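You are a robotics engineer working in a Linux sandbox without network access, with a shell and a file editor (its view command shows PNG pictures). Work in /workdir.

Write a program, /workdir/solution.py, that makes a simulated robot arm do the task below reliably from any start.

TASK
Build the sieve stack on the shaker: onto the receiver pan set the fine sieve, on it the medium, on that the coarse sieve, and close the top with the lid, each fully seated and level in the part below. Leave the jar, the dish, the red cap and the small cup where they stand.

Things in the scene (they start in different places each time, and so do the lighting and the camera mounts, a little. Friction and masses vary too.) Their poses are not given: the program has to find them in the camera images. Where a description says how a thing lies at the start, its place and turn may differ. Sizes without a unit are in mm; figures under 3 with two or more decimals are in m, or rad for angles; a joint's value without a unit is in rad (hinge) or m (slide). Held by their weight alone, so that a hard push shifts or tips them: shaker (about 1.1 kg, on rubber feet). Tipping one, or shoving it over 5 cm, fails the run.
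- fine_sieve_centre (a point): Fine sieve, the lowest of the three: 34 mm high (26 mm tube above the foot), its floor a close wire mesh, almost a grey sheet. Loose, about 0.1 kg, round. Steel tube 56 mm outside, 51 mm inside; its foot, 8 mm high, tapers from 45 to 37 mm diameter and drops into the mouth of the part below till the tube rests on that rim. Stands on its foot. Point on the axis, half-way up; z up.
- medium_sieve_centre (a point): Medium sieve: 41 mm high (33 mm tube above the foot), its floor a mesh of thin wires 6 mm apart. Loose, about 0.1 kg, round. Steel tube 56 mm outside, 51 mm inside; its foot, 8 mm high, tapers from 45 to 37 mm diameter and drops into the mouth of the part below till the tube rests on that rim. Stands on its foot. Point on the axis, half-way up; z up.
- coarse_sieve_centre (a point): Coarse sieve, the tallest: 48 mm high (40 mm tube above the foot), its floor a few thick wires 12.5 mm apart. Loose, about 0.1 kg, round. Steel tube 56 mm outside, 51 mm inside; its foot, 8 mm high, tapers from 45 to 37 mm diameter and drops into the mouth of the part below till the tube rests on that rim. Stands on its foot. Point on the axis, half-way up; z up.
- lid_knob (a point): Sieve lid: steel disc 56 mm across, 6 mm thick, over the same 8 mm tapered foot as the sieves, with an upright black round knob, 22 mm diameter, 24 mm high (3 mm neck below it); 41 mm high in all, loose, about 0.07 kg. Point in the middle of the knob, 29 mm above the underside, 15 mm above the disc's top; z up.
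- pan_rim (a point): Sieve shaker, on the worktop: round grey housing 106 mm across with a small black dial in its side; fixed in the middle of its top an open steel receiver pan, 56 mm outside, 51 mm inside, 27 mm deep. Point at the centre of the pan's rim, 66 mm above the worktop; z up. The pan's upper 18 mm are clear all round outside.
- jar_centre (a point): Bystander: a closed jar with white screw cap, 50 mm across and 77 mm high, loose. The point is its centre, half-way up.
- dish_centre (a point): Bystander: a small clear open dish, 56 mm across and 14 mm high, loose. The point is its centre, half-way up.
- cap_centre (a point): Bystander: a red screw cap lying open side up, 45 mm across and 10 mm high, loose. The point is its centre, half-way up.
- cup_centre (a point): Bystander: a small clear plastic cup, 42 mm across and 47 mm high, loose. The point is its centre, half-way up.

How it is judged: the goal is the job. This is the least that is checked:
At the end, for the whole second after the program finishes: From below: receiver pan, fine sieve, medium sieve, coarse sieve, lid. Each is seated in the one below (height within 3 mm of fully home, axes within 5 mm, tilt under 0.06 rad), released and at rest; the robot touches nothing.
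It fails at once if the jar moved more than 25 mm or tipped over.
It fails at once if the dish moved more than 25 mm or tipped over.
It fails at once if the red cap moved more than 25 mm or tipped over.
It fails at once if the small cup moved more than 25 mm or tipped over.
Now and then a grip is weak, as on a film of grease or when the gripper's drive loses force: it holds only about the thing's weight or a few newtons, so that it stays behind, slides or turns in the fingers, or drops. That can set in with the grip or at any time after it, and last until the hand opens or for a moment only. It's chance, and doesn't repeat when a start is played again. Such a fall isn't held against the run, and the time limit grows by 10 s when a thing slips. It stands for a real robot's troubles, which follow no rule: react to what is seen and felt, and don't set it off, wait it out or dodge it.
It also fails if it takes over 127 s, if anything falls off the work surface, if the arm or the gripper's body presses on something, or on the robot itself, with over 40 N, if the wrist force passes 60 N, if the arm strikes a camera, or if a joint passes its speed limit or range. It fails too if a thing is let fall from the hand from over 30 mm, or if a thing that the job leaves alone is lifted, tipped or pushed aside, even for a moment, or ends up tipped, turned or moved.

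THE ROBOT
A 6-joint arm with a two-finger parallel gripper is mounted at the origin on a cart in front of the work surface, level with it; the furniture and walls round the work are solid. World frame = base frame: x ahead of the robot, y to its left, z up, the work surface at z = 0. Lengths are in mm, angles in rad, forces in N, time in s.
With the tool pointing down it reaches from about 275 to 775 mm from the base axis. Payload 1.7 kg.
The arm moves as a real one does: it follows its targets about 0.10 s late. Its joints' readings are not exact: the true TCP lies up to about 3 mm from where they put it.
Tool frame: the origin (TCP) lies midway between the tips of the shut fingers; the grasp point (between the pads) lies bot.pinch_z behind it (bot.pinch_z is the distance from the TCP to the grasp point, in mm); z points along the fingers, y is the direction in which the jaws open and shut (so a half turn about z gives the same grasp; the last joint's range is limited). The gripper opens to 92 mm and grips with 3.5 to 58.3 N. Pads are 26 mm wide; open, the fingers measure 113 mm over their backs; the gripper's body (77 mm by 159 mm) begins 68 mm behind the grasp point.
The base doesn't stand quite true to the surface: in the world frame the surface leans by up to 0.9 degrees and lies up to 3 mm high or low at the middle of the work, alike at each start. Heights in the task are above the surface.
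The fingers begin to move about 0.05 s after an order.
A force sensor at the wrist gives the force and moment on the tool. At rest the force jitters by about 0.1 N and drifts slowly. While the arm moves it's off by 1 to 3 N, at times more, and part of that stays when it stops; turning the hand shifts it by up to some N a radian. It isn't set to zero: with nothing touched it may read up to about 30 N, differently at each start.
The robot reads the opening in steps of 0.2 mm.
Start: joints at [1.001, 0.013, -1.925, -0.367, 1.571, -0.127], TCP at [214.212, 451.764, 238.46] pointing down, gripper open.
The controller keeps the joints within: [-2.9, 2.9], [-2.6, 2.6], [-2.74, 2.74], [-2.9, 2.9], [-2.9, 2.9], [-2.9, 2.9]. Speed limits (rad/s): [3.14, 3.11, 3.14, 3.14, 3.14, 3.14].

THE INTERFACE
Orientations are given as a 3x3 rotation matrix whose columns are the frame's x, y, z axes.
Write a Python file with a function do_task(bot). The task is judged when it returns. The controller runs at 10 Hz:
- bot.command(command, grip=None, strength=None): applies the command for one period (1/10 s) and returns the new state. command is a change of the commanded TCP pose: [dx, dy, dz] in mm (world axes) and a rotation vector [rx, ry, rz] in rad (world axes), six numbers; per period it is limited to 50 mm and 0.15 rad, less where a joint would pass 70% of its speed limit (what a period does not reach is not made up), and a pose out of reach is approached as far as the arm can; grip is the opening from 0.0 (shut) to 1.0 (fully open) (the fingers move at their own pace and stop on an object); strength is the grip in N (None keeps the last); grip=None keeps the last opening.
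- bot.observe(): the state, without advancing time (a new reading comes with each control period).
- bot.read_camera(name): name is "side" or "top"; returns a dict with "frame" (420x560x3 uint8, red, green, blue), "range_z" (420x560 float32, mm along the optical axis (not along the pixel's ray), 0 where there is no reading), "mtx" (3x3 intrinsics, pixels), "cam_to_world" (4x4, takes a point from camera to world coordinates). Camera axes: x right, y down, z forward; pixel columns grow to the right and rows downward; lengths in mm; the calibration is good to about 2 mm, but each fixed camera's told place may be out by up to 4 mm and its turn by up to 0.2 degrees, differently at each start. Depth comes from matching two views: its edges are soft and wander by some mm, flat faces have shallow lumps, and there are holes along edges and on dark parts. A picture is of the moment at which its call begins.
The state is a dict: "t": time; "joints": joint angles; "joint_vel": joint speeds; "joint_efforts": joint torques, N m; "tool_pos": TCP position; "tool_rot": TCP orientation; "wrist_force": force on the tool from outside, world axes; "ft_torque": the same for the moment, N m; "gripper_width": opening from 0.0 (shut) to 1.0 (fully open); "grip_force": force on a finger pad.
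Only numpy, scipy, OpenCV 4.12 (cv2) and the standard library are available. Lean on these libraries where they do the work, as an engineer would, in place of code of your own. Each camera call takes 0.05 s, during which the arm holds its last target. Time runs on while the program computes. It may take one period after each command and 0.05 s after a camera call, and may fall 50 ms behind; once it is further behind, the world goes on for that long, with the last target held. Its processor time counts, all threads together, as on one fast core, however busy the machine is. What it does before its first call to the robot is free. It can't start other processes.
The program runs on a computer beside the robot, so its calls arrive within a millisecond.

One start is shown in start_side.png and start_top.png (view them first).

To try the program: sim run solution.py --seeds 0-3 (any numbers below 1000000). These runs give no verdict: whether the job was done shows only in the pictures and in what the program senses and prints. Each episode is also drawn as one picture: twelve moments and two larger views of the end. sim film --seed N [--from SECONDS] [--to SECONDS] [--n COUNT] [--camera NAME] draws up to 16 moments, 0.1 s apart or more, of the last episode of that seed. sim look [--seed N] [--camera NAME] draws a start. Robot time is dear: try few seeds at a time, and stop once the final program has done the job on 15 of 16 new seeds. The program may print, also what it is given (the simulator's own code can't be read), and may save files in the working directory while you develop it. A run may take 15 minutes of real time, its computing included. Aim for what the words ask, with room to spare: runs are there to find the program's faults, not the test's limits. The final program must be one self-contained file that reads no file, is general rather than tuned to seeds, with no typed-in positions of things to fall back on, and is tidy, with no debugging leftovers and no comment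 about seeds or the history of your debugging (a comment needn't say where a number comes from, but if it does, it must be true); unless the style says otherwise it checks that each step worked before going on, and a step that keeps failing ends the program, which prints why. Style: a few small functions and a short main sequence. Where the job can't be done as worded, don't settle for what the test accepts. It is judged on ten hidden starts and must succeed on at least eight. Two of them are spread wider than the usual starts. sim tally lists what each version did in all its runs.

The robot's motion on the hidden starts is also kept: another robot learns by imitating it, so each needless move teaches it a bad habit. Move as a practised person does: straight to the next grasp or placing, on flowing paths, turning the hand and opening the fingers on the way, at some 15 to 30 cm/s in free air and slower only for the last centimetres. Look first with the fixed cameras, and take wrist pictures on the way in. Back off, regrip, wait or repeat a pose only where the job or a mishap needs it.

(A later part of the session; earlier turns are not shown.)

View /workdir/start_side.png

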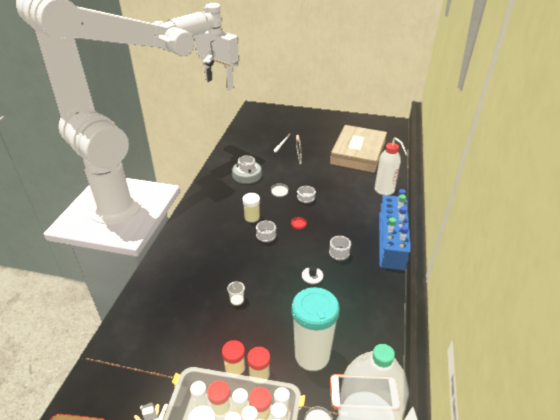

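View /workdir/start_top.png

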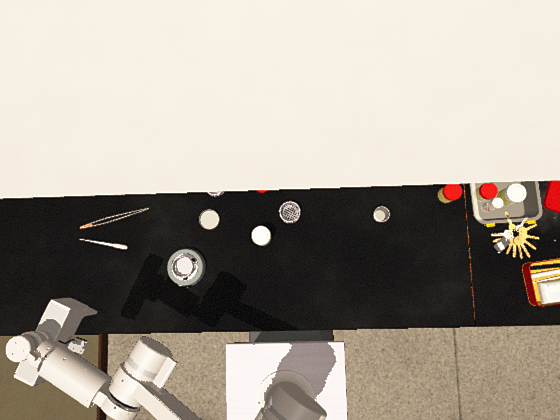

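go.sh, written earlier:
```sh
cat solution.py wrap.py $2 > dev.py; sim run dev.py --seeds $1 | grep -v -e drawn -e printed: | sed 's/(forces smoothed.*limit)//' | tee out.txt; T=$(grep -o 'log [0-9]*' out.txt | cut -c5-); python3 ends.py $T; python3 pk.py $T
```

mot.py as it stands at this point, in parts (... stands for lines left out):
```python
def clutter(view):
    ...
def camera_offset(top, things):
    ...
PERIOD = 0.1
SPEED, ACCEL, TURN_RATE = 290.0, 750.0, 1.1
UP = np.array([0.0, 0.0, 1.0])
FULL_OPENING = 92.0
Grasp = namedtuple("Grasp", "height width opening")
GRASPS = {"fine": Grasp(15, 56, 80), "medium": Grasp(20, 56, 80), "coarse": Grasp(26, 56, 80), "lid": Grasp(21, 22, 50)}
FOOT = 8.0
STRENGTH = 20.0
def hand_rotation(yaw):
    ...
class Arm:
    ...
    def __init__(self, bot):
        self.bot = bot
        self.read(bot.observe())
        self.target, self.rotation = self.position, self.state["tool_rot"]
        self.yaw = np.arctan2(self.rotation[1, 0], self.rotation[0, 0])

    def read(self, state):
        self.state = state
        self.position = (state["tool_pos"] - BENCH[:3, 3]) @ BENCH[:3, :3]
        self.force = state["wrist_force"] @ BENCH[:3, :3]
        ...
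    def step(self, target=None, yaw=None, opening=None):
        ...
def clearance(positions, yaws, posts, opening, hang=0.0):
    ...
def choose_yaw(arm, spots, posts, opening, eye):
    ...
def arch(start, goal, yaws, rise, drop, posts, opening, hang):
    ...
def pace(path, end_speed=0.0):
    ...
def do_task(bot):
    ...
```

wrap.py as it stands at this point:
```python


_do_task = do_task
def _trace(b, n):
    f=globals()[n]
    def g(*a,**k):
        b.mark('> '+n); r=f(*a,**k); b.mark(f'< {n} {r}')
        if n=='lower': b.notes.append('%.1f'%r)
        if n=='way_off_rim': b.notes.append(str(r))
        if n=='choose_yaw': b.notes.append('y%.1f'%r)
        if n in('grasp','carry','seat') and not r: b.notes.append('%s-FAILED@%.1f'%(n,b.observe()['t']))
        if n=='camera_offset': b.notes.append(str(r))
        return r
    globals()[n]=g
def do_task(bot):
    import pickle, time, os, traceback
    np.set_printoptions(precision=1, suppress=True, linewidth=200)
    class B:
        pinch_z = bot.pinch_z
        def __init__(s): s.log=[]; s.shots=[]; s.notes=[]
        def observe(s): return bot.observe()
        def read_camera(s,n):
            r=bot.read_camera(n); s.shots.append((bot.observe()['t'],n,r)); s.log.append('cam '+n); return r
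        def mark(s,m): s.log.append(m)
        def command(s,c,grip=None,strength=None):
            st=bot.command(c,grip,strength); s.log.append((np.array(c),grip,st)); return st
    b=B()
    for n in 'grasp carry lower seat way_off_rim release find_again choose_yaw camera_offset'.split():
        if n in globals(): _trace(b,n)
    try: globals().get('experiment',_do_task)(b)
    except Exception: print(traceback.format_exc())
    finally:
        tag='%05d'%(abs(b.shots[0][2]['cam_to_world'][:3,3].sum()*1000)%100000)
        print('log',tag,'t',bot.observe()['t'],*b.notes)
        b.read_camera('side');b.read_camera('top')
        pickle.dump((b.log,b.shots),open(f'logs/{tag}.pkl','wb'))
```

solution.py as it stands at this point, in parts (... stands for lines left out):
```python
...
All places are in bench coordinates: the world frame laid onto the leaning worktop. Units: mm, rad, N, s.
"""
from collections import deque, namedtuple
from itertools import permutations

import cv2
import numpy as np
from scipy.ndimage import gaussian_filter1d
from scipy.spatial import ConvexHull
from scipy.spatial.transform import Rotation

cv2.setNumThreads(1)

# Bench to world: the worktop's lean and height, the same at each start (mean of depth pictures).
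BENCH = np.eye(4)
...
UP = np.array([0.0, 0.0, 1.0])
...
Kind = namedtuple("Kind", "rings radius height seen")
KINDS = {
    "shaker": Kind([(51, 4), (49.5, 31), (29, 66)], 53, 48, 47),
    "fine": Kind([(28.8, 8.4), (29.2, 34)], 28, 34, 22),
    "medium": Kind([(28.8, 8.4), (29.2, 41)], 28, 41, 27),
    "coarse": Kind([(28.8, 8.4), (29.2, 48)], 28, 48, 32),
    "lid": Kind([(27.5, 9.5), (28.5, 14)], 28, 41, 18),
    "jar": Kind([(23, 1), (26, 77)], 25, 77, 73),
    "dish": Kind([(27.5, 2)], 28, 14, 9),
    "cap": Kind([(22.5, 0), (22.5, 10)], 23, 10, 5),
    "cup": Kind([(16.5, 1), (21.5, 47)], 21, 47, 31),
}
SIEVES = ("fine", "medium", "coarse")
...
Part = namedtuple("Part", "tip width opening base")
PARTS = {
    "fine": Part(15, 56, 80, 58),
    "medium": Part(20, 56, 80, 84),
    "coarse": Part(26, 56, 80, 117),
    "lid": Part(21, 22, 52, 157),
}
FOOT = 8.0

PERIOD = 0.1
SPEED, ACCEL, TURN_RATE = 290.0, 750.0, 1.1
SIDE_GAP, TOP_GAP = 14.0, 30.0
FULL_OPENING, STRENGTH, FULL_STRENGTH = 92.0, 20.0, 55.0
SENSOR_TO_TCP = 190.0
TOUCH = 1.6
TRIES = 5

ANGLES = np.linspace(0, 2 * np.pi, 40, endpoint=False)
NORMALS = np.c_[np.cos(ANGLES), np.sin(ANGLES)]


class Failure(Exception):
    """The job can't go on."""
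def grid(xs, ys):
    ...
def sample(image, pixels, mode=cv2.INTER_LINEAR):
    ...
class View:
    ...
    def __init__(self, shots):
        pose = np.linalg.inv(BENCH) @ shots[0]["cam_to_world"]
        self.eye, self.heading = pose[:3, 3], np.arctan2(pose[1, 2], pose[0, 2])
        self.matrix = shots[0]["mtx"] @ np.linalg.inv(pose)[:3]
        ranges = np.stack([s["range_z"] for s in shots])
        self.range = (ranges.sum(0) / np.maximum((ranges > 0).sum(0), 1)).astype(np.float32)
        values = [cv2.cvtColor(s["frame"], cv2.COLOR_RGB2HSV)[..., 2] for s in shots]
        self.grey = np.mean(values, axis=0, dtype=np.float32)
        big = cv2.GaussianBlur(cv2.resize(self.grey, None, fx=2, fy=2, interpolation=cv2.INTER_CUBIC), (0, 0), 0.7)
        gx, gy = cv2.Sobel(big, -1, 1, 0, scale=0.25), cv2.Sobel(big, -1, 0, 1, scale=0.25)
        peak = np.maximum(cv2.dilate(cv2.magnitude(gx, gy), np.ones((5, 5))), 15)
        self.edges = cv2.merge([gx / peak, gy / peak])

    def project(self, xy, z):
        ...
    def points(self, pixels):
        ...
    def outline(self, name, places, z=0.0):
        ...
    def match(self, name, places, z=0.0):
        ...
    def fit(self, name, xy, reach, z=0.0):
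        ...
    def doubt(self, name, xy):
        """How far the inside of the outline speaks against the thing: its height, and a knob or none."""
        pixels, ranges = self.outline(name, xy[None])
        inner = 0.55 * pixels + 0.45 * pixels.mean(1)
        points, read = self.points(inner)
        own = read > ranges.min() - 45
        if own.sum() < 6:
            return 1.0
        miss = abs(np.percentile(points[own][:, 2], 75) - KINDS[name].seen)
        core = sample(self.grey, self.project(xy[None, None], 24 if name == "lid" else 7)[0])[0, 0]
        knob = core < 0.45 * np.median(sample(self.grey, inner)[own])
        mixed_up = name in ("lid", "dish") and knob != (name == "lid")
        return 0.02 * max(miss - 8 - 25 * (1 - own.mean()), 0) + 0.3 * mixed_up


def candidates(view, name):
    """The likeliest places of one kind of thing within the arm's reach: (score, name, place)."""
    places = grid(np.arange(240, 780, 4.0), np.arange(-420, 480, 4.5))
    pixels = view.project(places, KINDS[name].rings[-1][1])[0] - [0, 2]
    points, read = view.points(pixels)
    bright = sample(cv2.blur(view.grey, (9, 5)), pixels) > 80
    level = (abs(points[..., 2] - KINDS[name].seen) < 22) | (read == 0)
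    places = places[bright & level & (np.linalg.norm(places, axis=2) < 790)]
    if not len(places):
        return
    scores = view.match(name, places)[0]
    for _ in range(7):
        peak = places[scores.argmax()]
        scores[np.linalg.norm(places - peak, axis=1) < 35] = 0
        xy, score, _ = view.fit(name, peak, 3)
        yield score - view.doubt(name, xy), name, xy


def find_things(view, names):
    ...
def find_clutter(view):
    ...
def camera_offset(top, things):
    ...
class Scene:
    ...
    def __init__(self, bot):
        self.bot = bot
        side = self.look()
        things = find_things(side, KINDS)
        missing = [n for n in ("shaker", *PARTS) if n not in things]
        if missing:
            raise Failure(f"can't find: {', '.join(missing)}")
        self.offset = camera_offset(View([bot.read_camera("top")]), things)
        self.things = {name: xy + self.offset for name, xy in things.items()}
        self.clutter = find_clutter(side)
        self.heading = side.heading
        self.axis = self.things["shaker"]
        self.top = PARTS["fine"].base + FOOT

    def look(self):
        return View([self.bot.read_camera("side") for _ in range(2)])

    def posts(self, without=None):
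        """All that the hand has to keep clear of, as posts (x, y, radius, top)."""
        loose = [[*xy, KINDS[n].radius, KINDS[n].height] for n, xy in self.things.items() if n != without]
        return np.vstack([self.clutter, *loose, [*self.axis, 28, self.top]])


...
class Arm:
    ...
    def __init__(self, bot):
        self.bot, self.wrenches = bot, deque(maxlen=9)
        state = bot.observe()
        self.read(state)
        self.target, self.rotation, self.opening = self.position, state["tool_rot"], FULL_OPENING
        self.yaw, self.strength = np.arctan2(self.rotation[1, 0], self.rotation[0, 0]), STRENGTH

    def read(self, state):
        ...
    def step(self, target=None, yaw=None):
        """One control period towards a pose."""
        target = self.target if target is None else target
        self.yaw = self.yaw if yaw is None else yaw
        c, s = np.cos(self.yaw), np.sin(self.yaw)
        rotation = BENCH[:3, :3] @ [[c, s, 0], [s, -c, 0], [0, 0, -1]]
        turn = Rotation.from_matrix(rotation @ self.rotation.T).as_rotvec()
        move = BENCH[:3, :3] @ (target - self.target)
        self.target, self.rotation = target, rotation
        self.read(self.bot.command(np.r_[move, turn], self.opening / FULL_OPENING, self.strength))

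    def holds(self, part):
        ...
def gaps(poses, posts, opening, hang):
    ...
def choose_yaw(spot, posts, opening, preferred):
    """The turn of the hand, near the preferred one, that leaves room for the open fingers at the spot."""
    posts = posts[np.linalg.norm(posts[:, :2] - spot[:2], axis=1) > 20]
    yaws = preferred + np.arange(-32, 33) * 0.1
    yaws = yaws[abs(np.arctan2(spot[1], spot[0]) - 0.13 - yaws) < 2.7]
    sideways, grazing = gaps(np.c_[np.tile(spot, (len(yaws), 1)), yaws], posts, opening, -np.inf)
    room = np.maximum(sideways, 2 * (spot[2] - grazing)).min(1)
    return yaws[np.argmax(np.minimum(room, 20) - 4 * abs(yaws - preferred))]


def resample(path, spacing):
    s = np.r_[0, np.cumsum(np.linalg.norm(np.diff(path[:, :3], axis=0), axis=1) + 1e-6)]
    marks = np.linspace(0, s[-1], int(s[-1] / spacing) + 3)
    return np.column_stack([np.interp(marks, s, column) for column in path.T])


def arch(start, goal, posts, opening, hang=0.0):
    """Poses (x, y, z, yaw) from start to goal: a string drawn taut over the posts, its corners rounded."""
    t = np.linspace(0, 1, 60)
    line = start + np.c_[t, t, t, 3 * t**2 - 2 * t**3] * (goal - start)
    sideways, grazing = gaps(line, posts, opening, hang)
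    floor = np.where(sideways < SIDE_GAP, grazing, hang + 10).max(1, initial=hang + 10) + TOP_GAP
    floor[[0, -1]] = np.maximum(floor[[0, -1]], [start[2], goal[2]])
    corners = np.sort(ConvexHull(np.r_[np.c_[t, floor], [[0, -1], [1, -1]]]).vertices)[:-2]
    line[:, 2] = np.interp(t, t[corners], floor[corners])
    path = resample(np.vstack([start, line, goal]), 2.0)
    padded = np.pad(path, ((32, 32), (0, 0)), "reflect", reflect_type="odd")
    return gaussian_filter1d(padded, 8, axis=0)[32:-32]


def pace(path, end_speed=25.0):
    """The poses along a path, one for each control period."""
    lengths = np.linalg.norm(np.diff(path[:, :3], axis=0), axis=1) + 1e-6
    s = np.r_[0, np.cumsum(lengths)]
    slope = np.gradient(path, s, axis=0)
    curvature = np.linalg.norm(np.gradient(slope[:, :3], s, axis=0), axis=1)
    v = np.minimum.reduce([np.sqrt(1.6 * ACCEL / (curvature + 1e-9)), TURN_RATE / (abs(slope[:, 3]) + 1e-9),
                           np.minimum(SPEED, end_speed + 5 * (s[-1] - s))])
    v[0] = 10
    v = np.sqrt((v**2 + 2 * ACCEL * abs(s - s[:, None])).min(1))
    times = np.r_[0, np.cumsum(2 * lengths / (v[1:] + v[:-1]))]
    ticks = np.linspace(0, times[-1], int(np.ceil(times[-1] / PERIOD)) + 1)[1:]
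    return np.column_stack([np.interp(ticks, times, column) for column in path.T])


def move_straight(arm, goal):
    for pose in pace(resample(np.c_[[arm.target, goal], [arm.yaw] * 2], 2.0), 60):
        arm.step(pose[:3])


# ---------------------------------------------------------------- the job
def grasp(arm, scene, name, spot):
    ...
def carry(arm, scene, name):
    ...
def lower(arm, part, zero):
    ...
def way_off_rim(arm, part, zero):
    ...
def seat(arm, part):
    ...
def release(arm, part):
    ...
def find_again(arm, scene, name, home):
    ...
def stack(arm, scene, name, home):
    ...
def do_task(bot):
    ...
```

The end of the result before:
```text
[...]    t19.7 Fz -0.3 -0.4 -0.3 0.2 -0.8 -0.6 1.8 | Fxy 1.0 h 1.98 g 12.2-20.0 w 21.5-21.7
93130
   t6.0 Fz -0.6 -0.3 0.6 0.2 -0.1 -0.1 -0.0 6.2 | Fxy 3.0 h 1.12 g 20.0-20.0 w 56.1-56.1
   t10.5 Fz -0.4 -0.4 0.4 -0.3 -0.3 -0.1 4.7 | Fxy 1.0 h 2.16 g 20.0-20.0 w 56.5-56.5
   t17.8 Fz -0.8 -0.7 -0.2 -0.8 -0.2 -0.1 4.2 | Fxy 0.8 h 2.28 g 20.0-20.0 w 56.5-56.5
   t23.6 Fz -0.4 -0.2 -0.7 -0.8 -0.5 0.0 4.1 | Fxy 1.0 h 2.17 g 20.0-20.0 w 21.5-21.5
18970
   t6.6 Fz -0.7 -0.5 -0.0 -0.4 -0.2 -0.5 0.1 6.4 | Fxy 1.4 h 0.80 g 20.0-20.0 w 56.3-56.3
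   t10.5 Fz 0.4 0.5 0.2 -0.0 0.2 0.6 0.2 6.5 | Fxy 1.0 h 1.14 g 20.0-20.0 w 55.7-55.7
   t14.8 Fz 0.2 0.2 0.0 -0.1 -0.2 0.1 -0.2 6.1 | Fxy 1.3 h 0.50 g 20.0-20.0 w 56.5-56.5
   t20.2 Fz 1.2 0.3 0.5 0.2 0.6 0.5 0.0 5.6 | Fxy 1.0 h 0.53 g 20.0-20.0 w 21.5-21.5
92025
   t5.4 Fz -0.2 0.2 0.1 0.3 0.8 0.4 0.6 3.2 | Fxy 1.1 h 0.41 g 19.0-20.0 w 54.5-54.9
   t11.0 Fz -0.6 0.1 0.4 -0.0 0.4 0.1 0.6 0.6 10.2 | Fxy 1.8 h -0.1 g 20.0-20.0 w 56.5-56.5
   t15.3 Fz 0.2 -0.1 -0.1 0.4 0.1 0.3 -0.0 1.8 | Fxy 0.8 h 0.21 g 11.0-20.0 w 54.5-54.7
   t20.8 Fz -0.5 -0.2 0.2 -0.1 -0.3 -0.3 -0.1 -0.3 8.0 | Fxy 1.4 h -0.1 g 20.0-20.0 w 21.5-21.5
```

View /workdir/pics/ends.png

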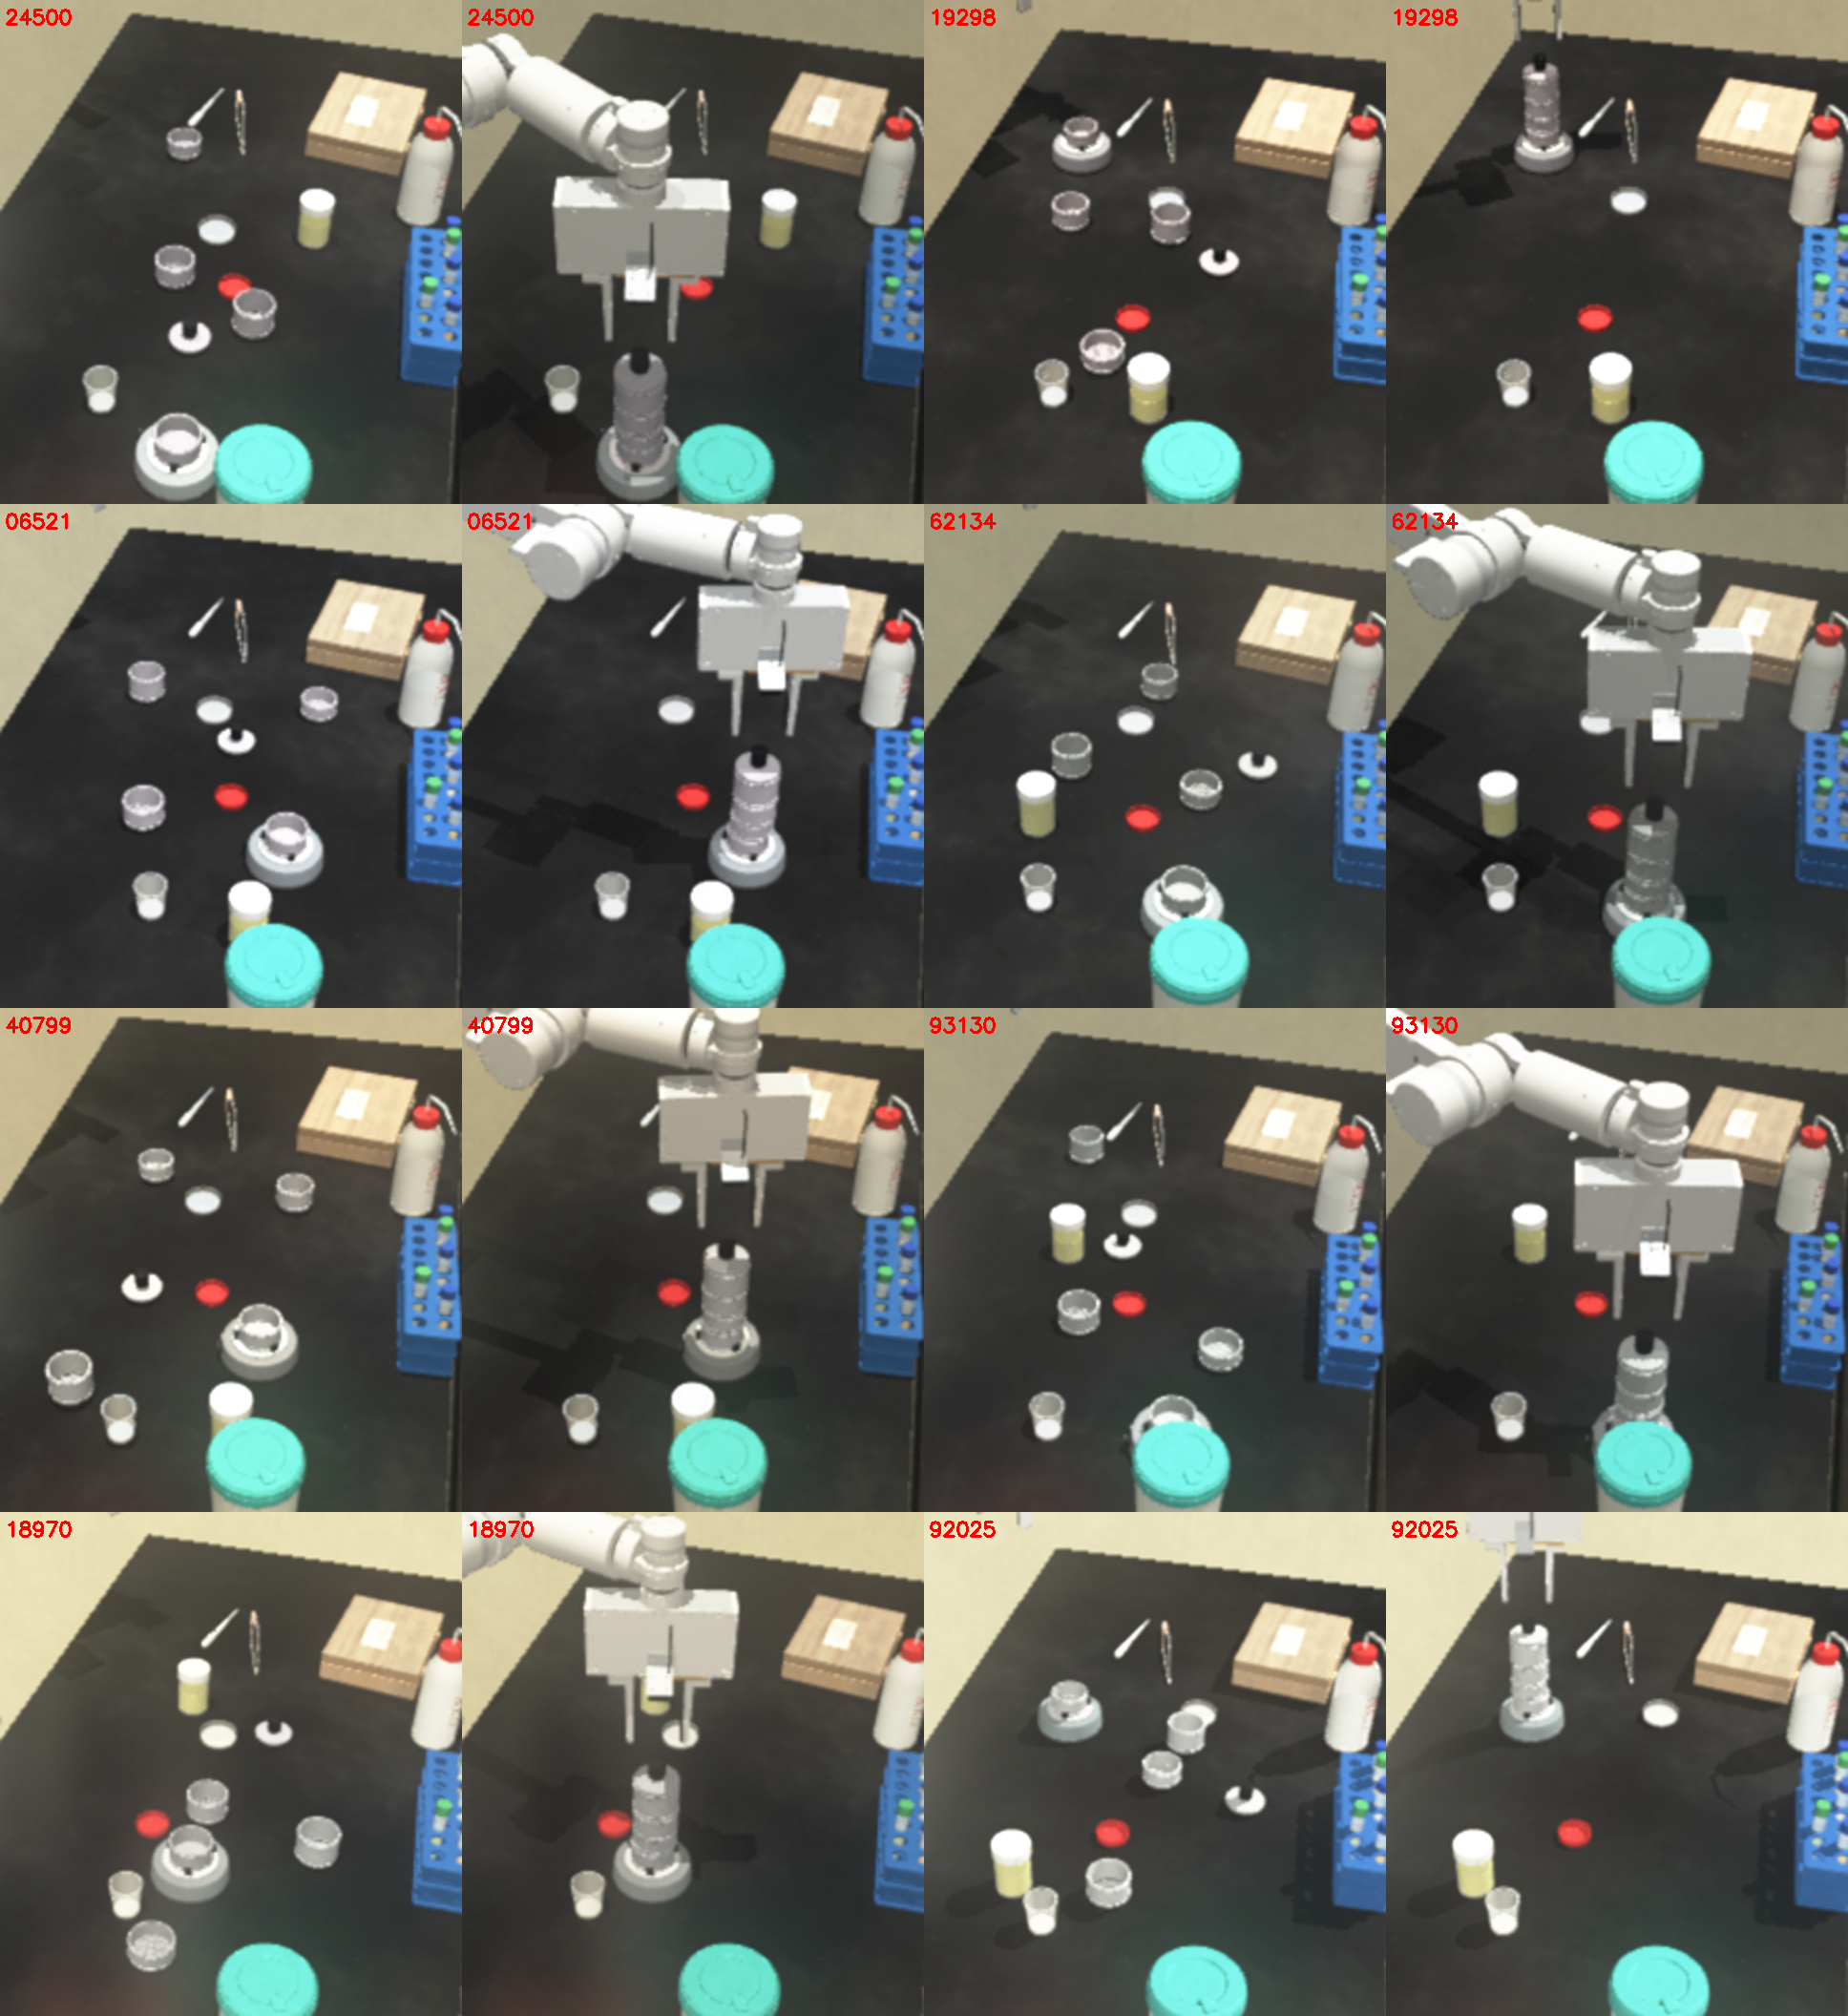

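```bash
cd /workdir; cat > kin.py <<'E'
import pickle,glob,numpy as np
S=[e[2] for f in glob.glob('logs/*.pkl') for e in pickle.load(open(f,'rb'))[0] if not isinstance(e,str)]
q=np.array([s['joints'] for s in S]);p=np.array([s['tool_pos'] for s in S])
print(q.min(0).round(2),q.max(0).round(2))
r=p[:,0]*np.cos(q[:,0])+p[:,1]*np.sin(q[:,0]);print('side',np.mean(-p[:,0]*np.sin(q[:,0])+p[:,1]*np.cos(q[:,0])))
for sg in(1,-1):
    a=q[:,1];b=a+sg*q[:,2];A=np.c_[np.sin(a),np.cos(a),np.sin(b),np.cos(b),np.ones(len(a))]
    cr=np.linalg.lstsq(A,r,rcond=None);cz=np.linalg.lstsq(A,p[:,2],rcond=None)
    print(sg,cr[0].round(1),cz[0].round(1),np.sqrt(cr[1]/len(a)))
E
python3 kin.py
cat > t5.py <<'E'
from solution import *
import pickle
for k in range(20):
    d=pickle.load(open(f'data/s{k}.pkl','rb'));V=View(d['side'][:2]);th=find_things(V,KINDS)
    o=[]
    for n in KINDS:
        c=[(round(float(s),2),xy.round().tolist()) for s,_,xy in candidates(V,n) if all(np.linalg.norm(xy-at)>KINDS[n].radius+KINDS[m].radius for m,at in th.items())]
        if c and max(c)[0]>.36:o.append((n,max(c)))
    print(k,len(th),o, len(find_clutter(V)))
E
python3 t5.py
```

```text
[-0.58 -0.28 -2.41 -1.23  1.57 -2.39] [ 1.    1.01 -1.04 -0.05  1.59 -0.13]
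side 65.51695547692984
1 [-69.2  83.9  28.5 208.  509.5] [-396.7  587.    78.7  242.2 -206.8] [7.8583567]
-1 [311.1  -4.2 315.3  -1.3 200.4] [ -4.  311.9   1.5 312.4  36.6] [1.16811532]
0 9 [('coarse', (0.37, [660.0, 409.0])), ('dish', (0.44, [656.0, 418.0]))] 104
1 9 [('dish', (0.37, [651.0, 426.0])), ('cup', (0.46, [652.0, 362.0]))] 108
2 9 [('dish', (0.42, [656.0, 416.0]))] 105
3 9 [('dish', (0.45, [652.0, 428.0]))] 105
4 9 [('jar', (0.38, [659.0, -265.0]))] 108
5 9 [] 102
6 8 [('dish', (0.39, [536.0, 261.0])), ('cap', (0.4, [533.0, 256.0]))] 109
7 9 [('coarse', (0.41, [654.0, 414.0])), ('dish', (0.46, [649.0, 426.0])), ('cap', (0.43, [645.0, 420.0])), ('cup', (0.39, [646.0, 415.0]))] 101
8 9 [('dish', (0.42, [650.0, 431.0]))] 104
9 9 [('coarse', (0.37, [658.0, 408.0])), ('dish', (0.47, [654.0, 417.0])), ('cup', (0.37, [652.0, 407.0]))] 99
10 9 [('coarse', (0.42, [650.0, 418.0])), ('cup', (0.41, [642.0, 418.0]))] 102
11 9 [('dish', (0.38, [588.0, 302.0]))] 100
12 9 [('dish', (0.43, [647.0, 421.0]))] 113
13 9 [('coarse', (0.4, [653.0, 408.0])), ('cup', (0.38, [646.0, 410.0]))] 105
14 9 [('coarse', (0.37, [392.0, 270.0])), ('dish', (0.41, [649.0, 426.0]))] 110
15 9 [] 108
16 9 [('fine', (0.45, [652.0, 404.0])), ('medium', (0.45, [652.0, 407.0])), ('coarse', (0.51, [652.0, 404.0])), ('dish', (0.53, [650.0, 413.0])), ('cap', (0.51, [644.0, 411.0])), ('cup', (0.49, [645.0, 406.0]))] 104
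17 9 [] 107
18 9 [('dish', (0.44, [652.0, 418.0])), ('cup', (0.37, [649.0, 410.0]))] 101
19 9 [('dish', (0.39, [652.0, 420.0]))] 102
```

```bash
cd /workdir; python3 - <<'E'
s=open('solution.py').read()
def rep(a,b):
    global s
    assert s.count(a)==1,(a,s.count(a))
    s=s.replace(a,b)
rep('''FULL_OPENING, STRENGTH, FULL_STRENGTH = 92.0, 20.0, 55.0
SENSOR_TO_TCP = 190.0
TOUCH = 1.6
TRIES = 5
''','''POSE_SCALE = np.array([1.0, 1.0, 1.0, 40.0])  # path length per unit of x, y, z and yaw
FULL_OPENING, STRENGTH = 92.0, 20.0
SENSOR_TO_TCP = 190.0
TOUCH, BUMP = 1.6, 12.0  # forces that mean contact: in the slow last centimetres, and at speed
HOME = 3.0  # a part that comes to rest within this height of its seat is in
TRIES = 5
''')
rep("self.opening / FULL_OPENING, self.strength))","self.opening / FULL_OPENING, STRENGTH))")
rep("self.yaw, self.strength = np.arctan2(self.rotation[1, 0], self.rotation[0, 0]), STRENGTH","self.yaw = np.arctan2(self.rotation[1, 0], self.rotation[0, 0])")
rep('''        values = [cv2.cvtColor(s["frame"], cv2.COLOR_RGB2HSV)[..., 2] for s in shots]
        self.grey = np.mean(values, axis=0, dtype=np.float32)
''','''        hsv = np.mean([cv2.cvtColor(s["frame"], cv2.COLOR_RGB2HSV) for s in shots], axis=0, dtype=np.float32)
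        _, self.saturation, self.grey = cv2.split(hsv)
''')
rep('''speaks against the thing: its height, and a knob or none."""''','''speaks against the thing: height, colour, a knob or none."""''')
rep('''        return 0.02 * max(miss - 8 - 25 * (1 - own.mean()), 0) + 0.3 * mixed_up''','''        tinted = name not in ("jar", "cap") and np.median(sample(self.saturation, inner)[own]) > 55
        return 0.02 * max(miss - 8 - 25 * (1 - own.mean()), 0) + 0.3 * (mixed_up or tinted)''')
rep('''    bright = sample(cv2.blur(view.grey, (9, 5)), pixels) > 80
''','''    grey = sample(cv2.blur(view.grey, (9, 5)), pixels)
    bright = grey > np.median(grey) + 22
''')
rep("axis=2) < 790)","axis=2) < 780)")
rep('''        self.axis = self.things["shaker"]
        self.top = PARTS["fine"].base + FOOT
''','''        self.axis, self.top = self.things["shaker"], PAN_RIM
''')
rep("FOOT = 8.0\n","FOOT, PAN_RIM = 8.0, 66.0\n")
rep("def posts(self, without=None):","def posts(self):")
rep(" for n, xy in self.things.items() if n != without]"," for n, xy in self.things.items()]")
rep('''        self.yaw = np.arctan2(self.rotation[1, 0], self.rotation[0, 0])
''','''        self.yaw = np.arctan2(self.rotation[1, 0], self.rotation[0, 0])
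        self.start_pose = self.pose()

    def pose(self):
        return np.r_[self.target, self.yaw]
''')
rep('''def resample(path, spacing):
    s = np.r_[0, np.cumsum(np.linalg.norm(np.diff(path[:, :3], axis=0), axis=1) + 1e-6)]
    marks = np.linspace(0, s[-1], int(s[-1] / spacing) + 3)
    return np.column_stack([np.interp(marks, s, column) for column in path.T])
''','''def run_length(path):
    return np.r_[0, np.cumsum(np.linalg.norm(np.diff(path * POSE_SCALE, axis=0), axis=1) + 1e-6)]


def polyline(*poses):
    """Poses about 2 mm apart along straight lines through the given ones."""
    path = np.vstack(poses)
    s = run_length(path)
    return make_interp_spline(s, path, k=1)(np.linspace(0, s[-1], int(s[-1] / 2) + 3))
''')
rep("from scipy.ndimage","from scipy.interpolate import make_interp_spline\nfrom scipy.ndimage")
rep('''    path = resample(np.vstack([start, line, goal]), 2.0)
    padded = np.pad(path, ''','''    padded = np.pad(polyline(start, line, goal), ''')
rep('''    lengths = np.linalg.norm(np.diff(path[:, :3], axis=0), axis=1) + 1e-6
    s = np.r_[0, np.cumsum(lengths)]
''','''    s = run_length(path)
''')
rep("2 * lengths / (v","2 * np.diff(s) / (v")
rep('''    ticks = np.linspace(0, times[-1], int(np.ceil(times[-1] / PERIOD)) + 1)[1:]
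    return np.column_stack([np.interp(ticks, times, column) for column in path.T])
''','''    return make_interp_spline(times, path, k=1)(np.linspace(0, times[-1], int(times[-1] / PERIOD) + 2)[1:])
''')
rep("hang + 10).max(1, initial=hang + 10) + TOP_GAP","0).max(1, initial=hang + 10) + TOP_GAP")
rep('''    yaws = yaws[abs(np.arctan2(spot[1], spot[0]) - 0.13 - yaws) < 2.7]
''','''    last_joint = np.arctan2(spot[1], spot[0]) - 0.13 - yaws
    yaws = yaws[abs(last_joint) < 2.7]
''')
s=s[:s.index("def move_straight")]+'''def follow(arm, path):
    for pose in pace(path, 60):
        arm.step(pose[:3], pose[3])


def rise(arm, height):
    if height > arm.target[2] + 5:
        follow(arm, polyline(arm.pose(), np.r_[arm.target[:2], height, arm.yaw]))


# ---------------------------------------------------------------- the job

def grasp(arm, scene, part, spot, preferred_yaw):
    """Goes to the spot and closes the fingers; tells whether the part is between them."""
    posts, start, zero = scene.posts(), arm.pose(), np.median(arm.wrenches, axis=0)
    goal = np.r_[spot, choose_yaw(spot, posts, part.opening, preferred_yaw)]
    for pose in pace(arch(start, goal, posts, max(arm.opening, part.opening))):
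        if np.linalg.norm(arm.position - start[:3]) > 50:  # clear of the part just set down
            arm.opening = part.opening
        arm.step(pose[:3], pose[3])
        if arm.wrench[2] - zero[2] > BUMP:
            return False
    arm.opening = 0.0
    for _ in range(8):
        before = arm.width
        arm.step()
        if arm.squeeze > 0.7 * STRENGTH or before - arm.width < 0.5:
            break
    return arm.holds(part)


def carry(arm, scene, part):
    """Brings the part to just above the stack; tells whether it is still in the fingers."""
    posts, seat_spot = scene.posts(), np.r_[scene.axis, part.base + part.tip]
    goal = np.r_[seat_spot + 20 * UP, choose_yaw(seat_spot, posts, part.opening, arm.yaw)]
    for pose in pace(arch(arm.pose(), goal, posts, part.width, part.tip), 55):
        arm.step(pose[:3], pose[3])
        if not arm.holds(part):
            return False
    return True


def lower(arm, part, zero):
    """Lowers the part, giving way to its taper; returns how far above its seat it rests (inf: nothing felt)."""
    seat_z, touched = part.base + part.tip, False
    for _ in range(30):
        force, height = (arm.wrench - zero)[:3], arm.position[2] - seat_z
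        if not arm.holds(part) or height < -4:
            break
        if height > 0 and np.linalg.norm(force[:2]) > max(2.0, 0.6 * force[2]):
            arm.step(arm.target + np.clip(0.3 * (force - 3 * UP), -1.2, 1.2))
        elif (height < HOME and force[2] > 0.7 * TOUCH) or (touched and force[2] > TOUCH):
            return height
        else:
            touched = force[2] > TOUCH
            arm.step(None if touched else arm.target - np.clip(0.35 * (arm.target[2] - seat_z), 1.5, 5.0) * UP)
    return np.inf


def slide_off_rim(arm, part, zero):
    """The foot stands on the pan's rim: edges it away from the point that bears, until it goes in."""
    for _ in range(2):
        arm.step()
    fx, fy, _, mx, my, _ = np.mean(list(arm.wrenches)[-3:], axis=0) - zero
    lever = SENSOR_TO_TCP + part.tip
    way = np.array([my + lever * fx, lever * fy - mx, 0.0])
    way /= np.linalg.norm(way)
    for _ in range(3):
        arm.step(np.r_[arm.target[:2], arm.position[2] + 2])
        for _ in range(3):
            arm.step(arm.target + 1.4 * way)
        blocked = (arm.wrench - zero)[:3] @ way < -2.5
        height = lower(arm, part, zero)
        if blocked or not HOME < height < FOOT + HOME:
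            break
    return height


def seat(arm, part):
    """Sets the part into the mouth below; tells whether it was felt to come home."""
    zero = np.median(arm.wrenches, axis=0)
    height = lower(arm, part, zero)
    # Only the pan is fixed: searching sideways on a loose sieve would topple the stack.
    if part.base < PAN_RIM and HOME < height < FOOT + HOME:
        height = slide_off_rim(arm, part, zero)
    return height < HOME


def release(arm, part):
    arm.opening = part.opening
    for _ in range(8):
        arm.step(np.r_[arm.target[:2], max(arm.target[2], arm.position[2] - 1)])
        if arm.width > part.width + 14:
            return
    raise Failure("the fingers don't open")


def find_again(arm, scene, name):
    """Lifts the hand clear, or else draws it back, and looks; tells whether the part stands on the bench."""
    rise(arm, 140)
    if not scene.update(name):
        follow(arm, arch(arm.pose(), arm.start_pose, scene.posts(), arm.opening))
        scene.update(name)
    return name in scene.things


def stack(arm, scene, name):
    """Puts one part onto the stack. After a slip it is taken up anew, from the bench or from the stack."""
    part, on_stack = PARTS[name], False
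    for _ in range(TRIES):
        if on_stack:  # a grip across the last one squares the part up
            base, xy, yaw = part.base, scene.axis, arm.yaw - np.pi / 2
        else:  # jaws across the line of sight: the camera's error along it cancels between pick and place
            base, xy, yaw = 0.0, scene.things[name], scene.heading
        gripped = grasp(arm, scene, part, np.r_[xy, base + part.tip], yaw)
        held = part._replace(tip=arm.position[2] - base)
        scene.things.pop(name, None)
        scene.top = part.base + FOOT
        seated = gripped and carry(arm, scene, held) and seat(arm, held)
        release(arm, part)
        scene.top = part.base + KINDS[name].height
        if seated:
            scene.axis = arm.target[:2]
            return
        print(f"{name}: slipped, or did not come home")
        if gripped and np.linalg.norm(arm.position[:2] - scene.axis) < 15:
            on_stack = True
        elif find_again(arm, scene, name):
            on_stack = False
        elif on_stack:
            raise Failure(f"{name} stands neither on the bench nor on the stack")
        else:
            on_stack = True
    raise Failure(f"{name} is not seated after {TRIES} tries")


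def do_task(bot):
    try:
        scene, arm = Scene(bot), Arm(bot)
        for name in PARTS:
            stack(arm, scene, name)
        rise(arm, scene.top + 35)
    except Failure as failure:
        print(f"Stopped: {failure}")
'''
rep('''    def posts(self):''','''    def update(self, lost):
        """Looks anew for the parts not yet stacked; tells whether the lost one was seen."""
        found = find_things(self.look(), [*self.things, lost])
        self.things |= {name: xy + self.offset for name, xy in found.items() if name in PARTS}
        return lost in found

    def posts(self):''')
rep("self.rotation, self.opening = self.position, state[\"tool_rot\"], FULL_OPENING","self.rotation, self.opening = self.position, state[\"tool_rot\"], self.width")
open('solution.py','w').write(s)
E
sed -i 's/way_off_rim release/slide_off_rim release/' wrap.py
python3 t5.py | tr '\n' ';'
cat > exp2.py <<'E'

def experiment(bot):
    # injected mishaps, one per part: fingers opened at a given stage of the carry, or a part held too high
    global carry, grasp
    c0,g0=carry,grasp; n={}
    plan=PLANS[int(abs(bot.read_camera('side')['cam_to_world'][:3,3].sum()*1000))%len(PLANS)]
    print(plan)
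    def carry(arm,scene,part):
        k=[p.base for p in PARTS.values()].index(part.base); first=k not in n; n[k]=1; what=plan[k]
        if first and isinstance(what,float):
            d0=np.linalg.norm(arm.target[:2]-scene.axis); s0=arm.step; st={'t':0}
            def step(*a):
                frac=1-np.linalg.norm(arm.position[:2]-scene.axis)/d0
                if st['t']==0 and frac>=what: st['t']=1; print('drop at',arm.position)
                if st['t']: arm.opening=part.width+5 if st['t']<3 else 0; st['t']+=1
                s0(*a)
            arm.step=step
            try: r=c0(arm,scene,part)
            finally: del arm.step
            return r
        if first and isinstance(what,int):
            arm.opening=part.width+8
            for _ in range(3):arm.step()
            for _ in range(5):arm.step(arm.target+UP*what/5)
            arm.step();arm.step();arm.opening=0
            for _ in range(3):arm.step()
        return c0(arm,scene,part)
    _do_task(bot)
PLANS=[[7,-1.0,0.5,0.99],[0.4,9,0.985,0.6],[0.985,0.7,14,-1.0]]
E
bash go.sh 12-15 exp2.py
```

View /workdir/pics/ends.png

```text
0 9 [] 104;1 9 [] 108;2 9 [] 105;3 9 [] 105;4 9 [('jar', (0.38, [659.0, -265.0]))] 108;5 9 [] 102;6 8 [('dish', (0.39, [536.0, 261.0])), ('cap', (0.4, [533.0, 256.0]))] 109;7 9 [('cap', (0.43, [645.0, 420.0]))] 101;8 9 [] 104;9 9 [] 99;10 9 [] 102;11 8 [('dish', (0.38, [588.0, 302.0])), ('cap', (0.46, [646.0, 424.0]))] 100;12 9 [] 113;13 9 [] 105;14 9 [('coarse', (0.37, [392.0, 270.0]))] 110;15 9 [] 108;16 9 [('cap', (0.51, [644.0, 411.0]))] 104;17 9 [] 107;18 9 [] 101;19 9 [] 102;seed 12: ran (37.87 s, 1.27 s of it while the program computed)
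  peaks : {'wrist_N': 25.4, 'joint_speed': 0.45}
    [7, -1.0, 0.5, 0.99]
    fine: slipped, or did not come home
    drop at [570.7 109.1  21.1]
    medium: slipped, or did not come home
    drop at [643.  -97.7 141.9]
    coarse: slipped, or did not come home
    coarse: slipped, or did not come home
    Stopped: coarse stands neither on the bench nor on the stack
    log 15902 t 36.4667 [2.2 1.2] y1.8 y1.8 7.3 7.1 7.2 seat-FAILED@8.9 y0.2 y0.2 -0.2 y1.9 y1.9 11.1 seat-FAILED@17.3 y0.3 y0.3 -0.2 y1.8 y1.8 carry-FAILED@25.6 y-0.4 grasp-FAILED@32.7
seed 13: ran (11.9 s, 1.4 s of it while the program computed)
  peaks : {'wrist_N': 1.79, 'joint_speed': 0.48}
    [0.4, 9, 0.985, 0.6]
    drop at [450.1 276.1  87.6]
    fine: slipped, or did not come home
    fine: slipped, or did not come home
    Stopped: fine stands neither on the bench nor on the stack
    log 98518 t 10.5 [ 2.8 -1.9] y1.8 y1.8 carry-FAILED@3.8 y0.2 grasp-FAILED@6.6
seed 14: ran (41.4 s, 0.9 s of it while the program computed)
  peaks : {'wrist_N': 27.32, 'joint_speed': 0.36}
    [7, -1.0, 0.5, 0.99]
    fine: slipped, or did not come home
    drop at [690.1 114.2  20.7]
    medium: slipped, or did not come home
    drop at [519.1 222.1 172.6]
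    coarse: slipped, or did not come home
    coarse: slipped, or did not come home
    log 38087 t 40.0 [-0.8  4.8] y1.8 y1.8 7.1 6.7 7.2 seat-FAILED@8.7 y0.3 y0.3 1.2 y1.8 y1.8 8.5 seat-FAILED@17.1 y0.3 y0.3 -0.1 y1.8 y1.8 carry-FAILED@25.1 y0.3 grasp-FAILED@28.0 y1.8 y1.8 0.6 y1.8 y1.8 -0.7
seed 15: ran (26.41 s, 1.71 s of it while the program computed)
  peaks : {'wrist_N': 17.45, 'joint_speed': 0.5}
    [0.4, 9, 0.985, 0.6]
    drop at [538.2 190.7 105.5]
    fine: slipped, or did not come home
    fine: slipped, or did not come home
    fine: slipped, or did not come home
    fine: slipped, or did not come home
    fine: slipped, or did not come home
    Stopped: fine is not seated after 5 tries
    log 18654 t 25.0083 [-0.2  1. ] y2.3 y2.3 carry-FAILED@4.3 y0.7 grasp-FAILED@7.2 y1.4 y1.4 7.2 6.7 7.2 7.7 seat-FAILED@14.7 y-0.2 grasp-FAILED@17.6 y0.5 grasp-FAILED@20.8
4 run
15902
   t6.5 Fz 0.3 0.3 -0.3 9.9 10.5 | Fxy 2.3 h 7.32 g 20.0-20.0 w 54.7-54.7
   t7.4 Fz -8.3 4.5 6.8 | Fxy 5.8 h 7.14 g 20.0-20.0 w 54.7-54.7
   t8.9 Fz 0.6 3.2 0.7 -3.2 -2.7 -2.6 -2.6 13.7 17.4 16.7 9.1 | Fxy 12.6 h 7.20 g 20.0-20.0 w 54.7-54.7
   t12.8 Fz 0.5 0.5 -0.9 -0.4 -0.4 -0.1 0.5 0.6 8.2 | Fxy 7.5 h -0.1 g 20.0-20.0 w 56.3-56.3
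   t17.3 Fz -0.6 -0.2 1.5 13.3 15.1 | Fxy 3.8 h 11.0 g 0.0-20.1 w 55.3-60.7
   t21.2 Fz 0.8 1.2 -0.2 0.3 0.2 0.4 0.4 0.6 6.2 | Fxy 1.1 h -0.1 g 20.0-20.0 w 56.1-56.1
98518
38087
   t6.9 Fz 0.0 0.4 0.3 11.8 14.6 | Fxy 2.1 h 7.08 g 20.0-20.0 w 54.7-54.7
   t7.8 Fz -11.3 -0.8 13.7 | Fxy 14.2 h 6.71 g 20.0-20.0 w 54.7-54.7
   t8.7 Fz 1.8 2.2 2.2 3.9 3.1 | Fxy 4.9 h 7.21 g 20.0-20.0 w 54.7-54.7
   t12.5 Fz 0.7 -0.0 -0.1 0.1 0.3 0.2 0.3 8.6 | Fxy 1.2 h 1.21 g 20.0-20.0 w 54.5-56.3
   t17.1 Fz -0.1 0.6 0.9 13.1 14.8 | Fxy 2.1 h 8.46 g 0.0-20.3 w 56.1-60.7
   t21.0 Fz 0.2 -0.6 -0.5 -0.8 -0.1 -0.2 -0.1 -0.2 9.0 | Fxy 1.5 h -0.1 g 20.0-20.0 w 54.5-54.5
   t33.5 Fz -0.9 -0.5 -0.8 -0.5 -0.3 0.1 0.5 1.8 | Fxy 0.7 h 0.61 g 20.0-20.0 w 55.3-55.3
   t39.2 Fz -1.0 -0.7 -0.9 -0.4 -0.9 -0.4 -0.7 -0.8 4.3 | Fxy 1.2 h -0.7 g 20.0-20.0 w 21.5-21.5
18654
   t12.4 Fz -0.3 -0.1 0.1 7.9 10.3 | Fxy 1.9 h 7.20 g 20.0-20.0 w 55.9-55.9
   t13.3 Fz -7.5 1.3 8.2 | Fxy 7.9 h 6.69 g 20.0-20.0 w 55.9-55.9
   t14.0 Fz -4.4 5.1 8.7 | Fxy 1.8 h 7.24 g 20.0-20.0 w 55.9-55.9
   t14.7 Fz -4.1 5.2 8.5 | Fxy 1.8 h 7.66 g 20.0-20.0 w 55.9-55.9
```

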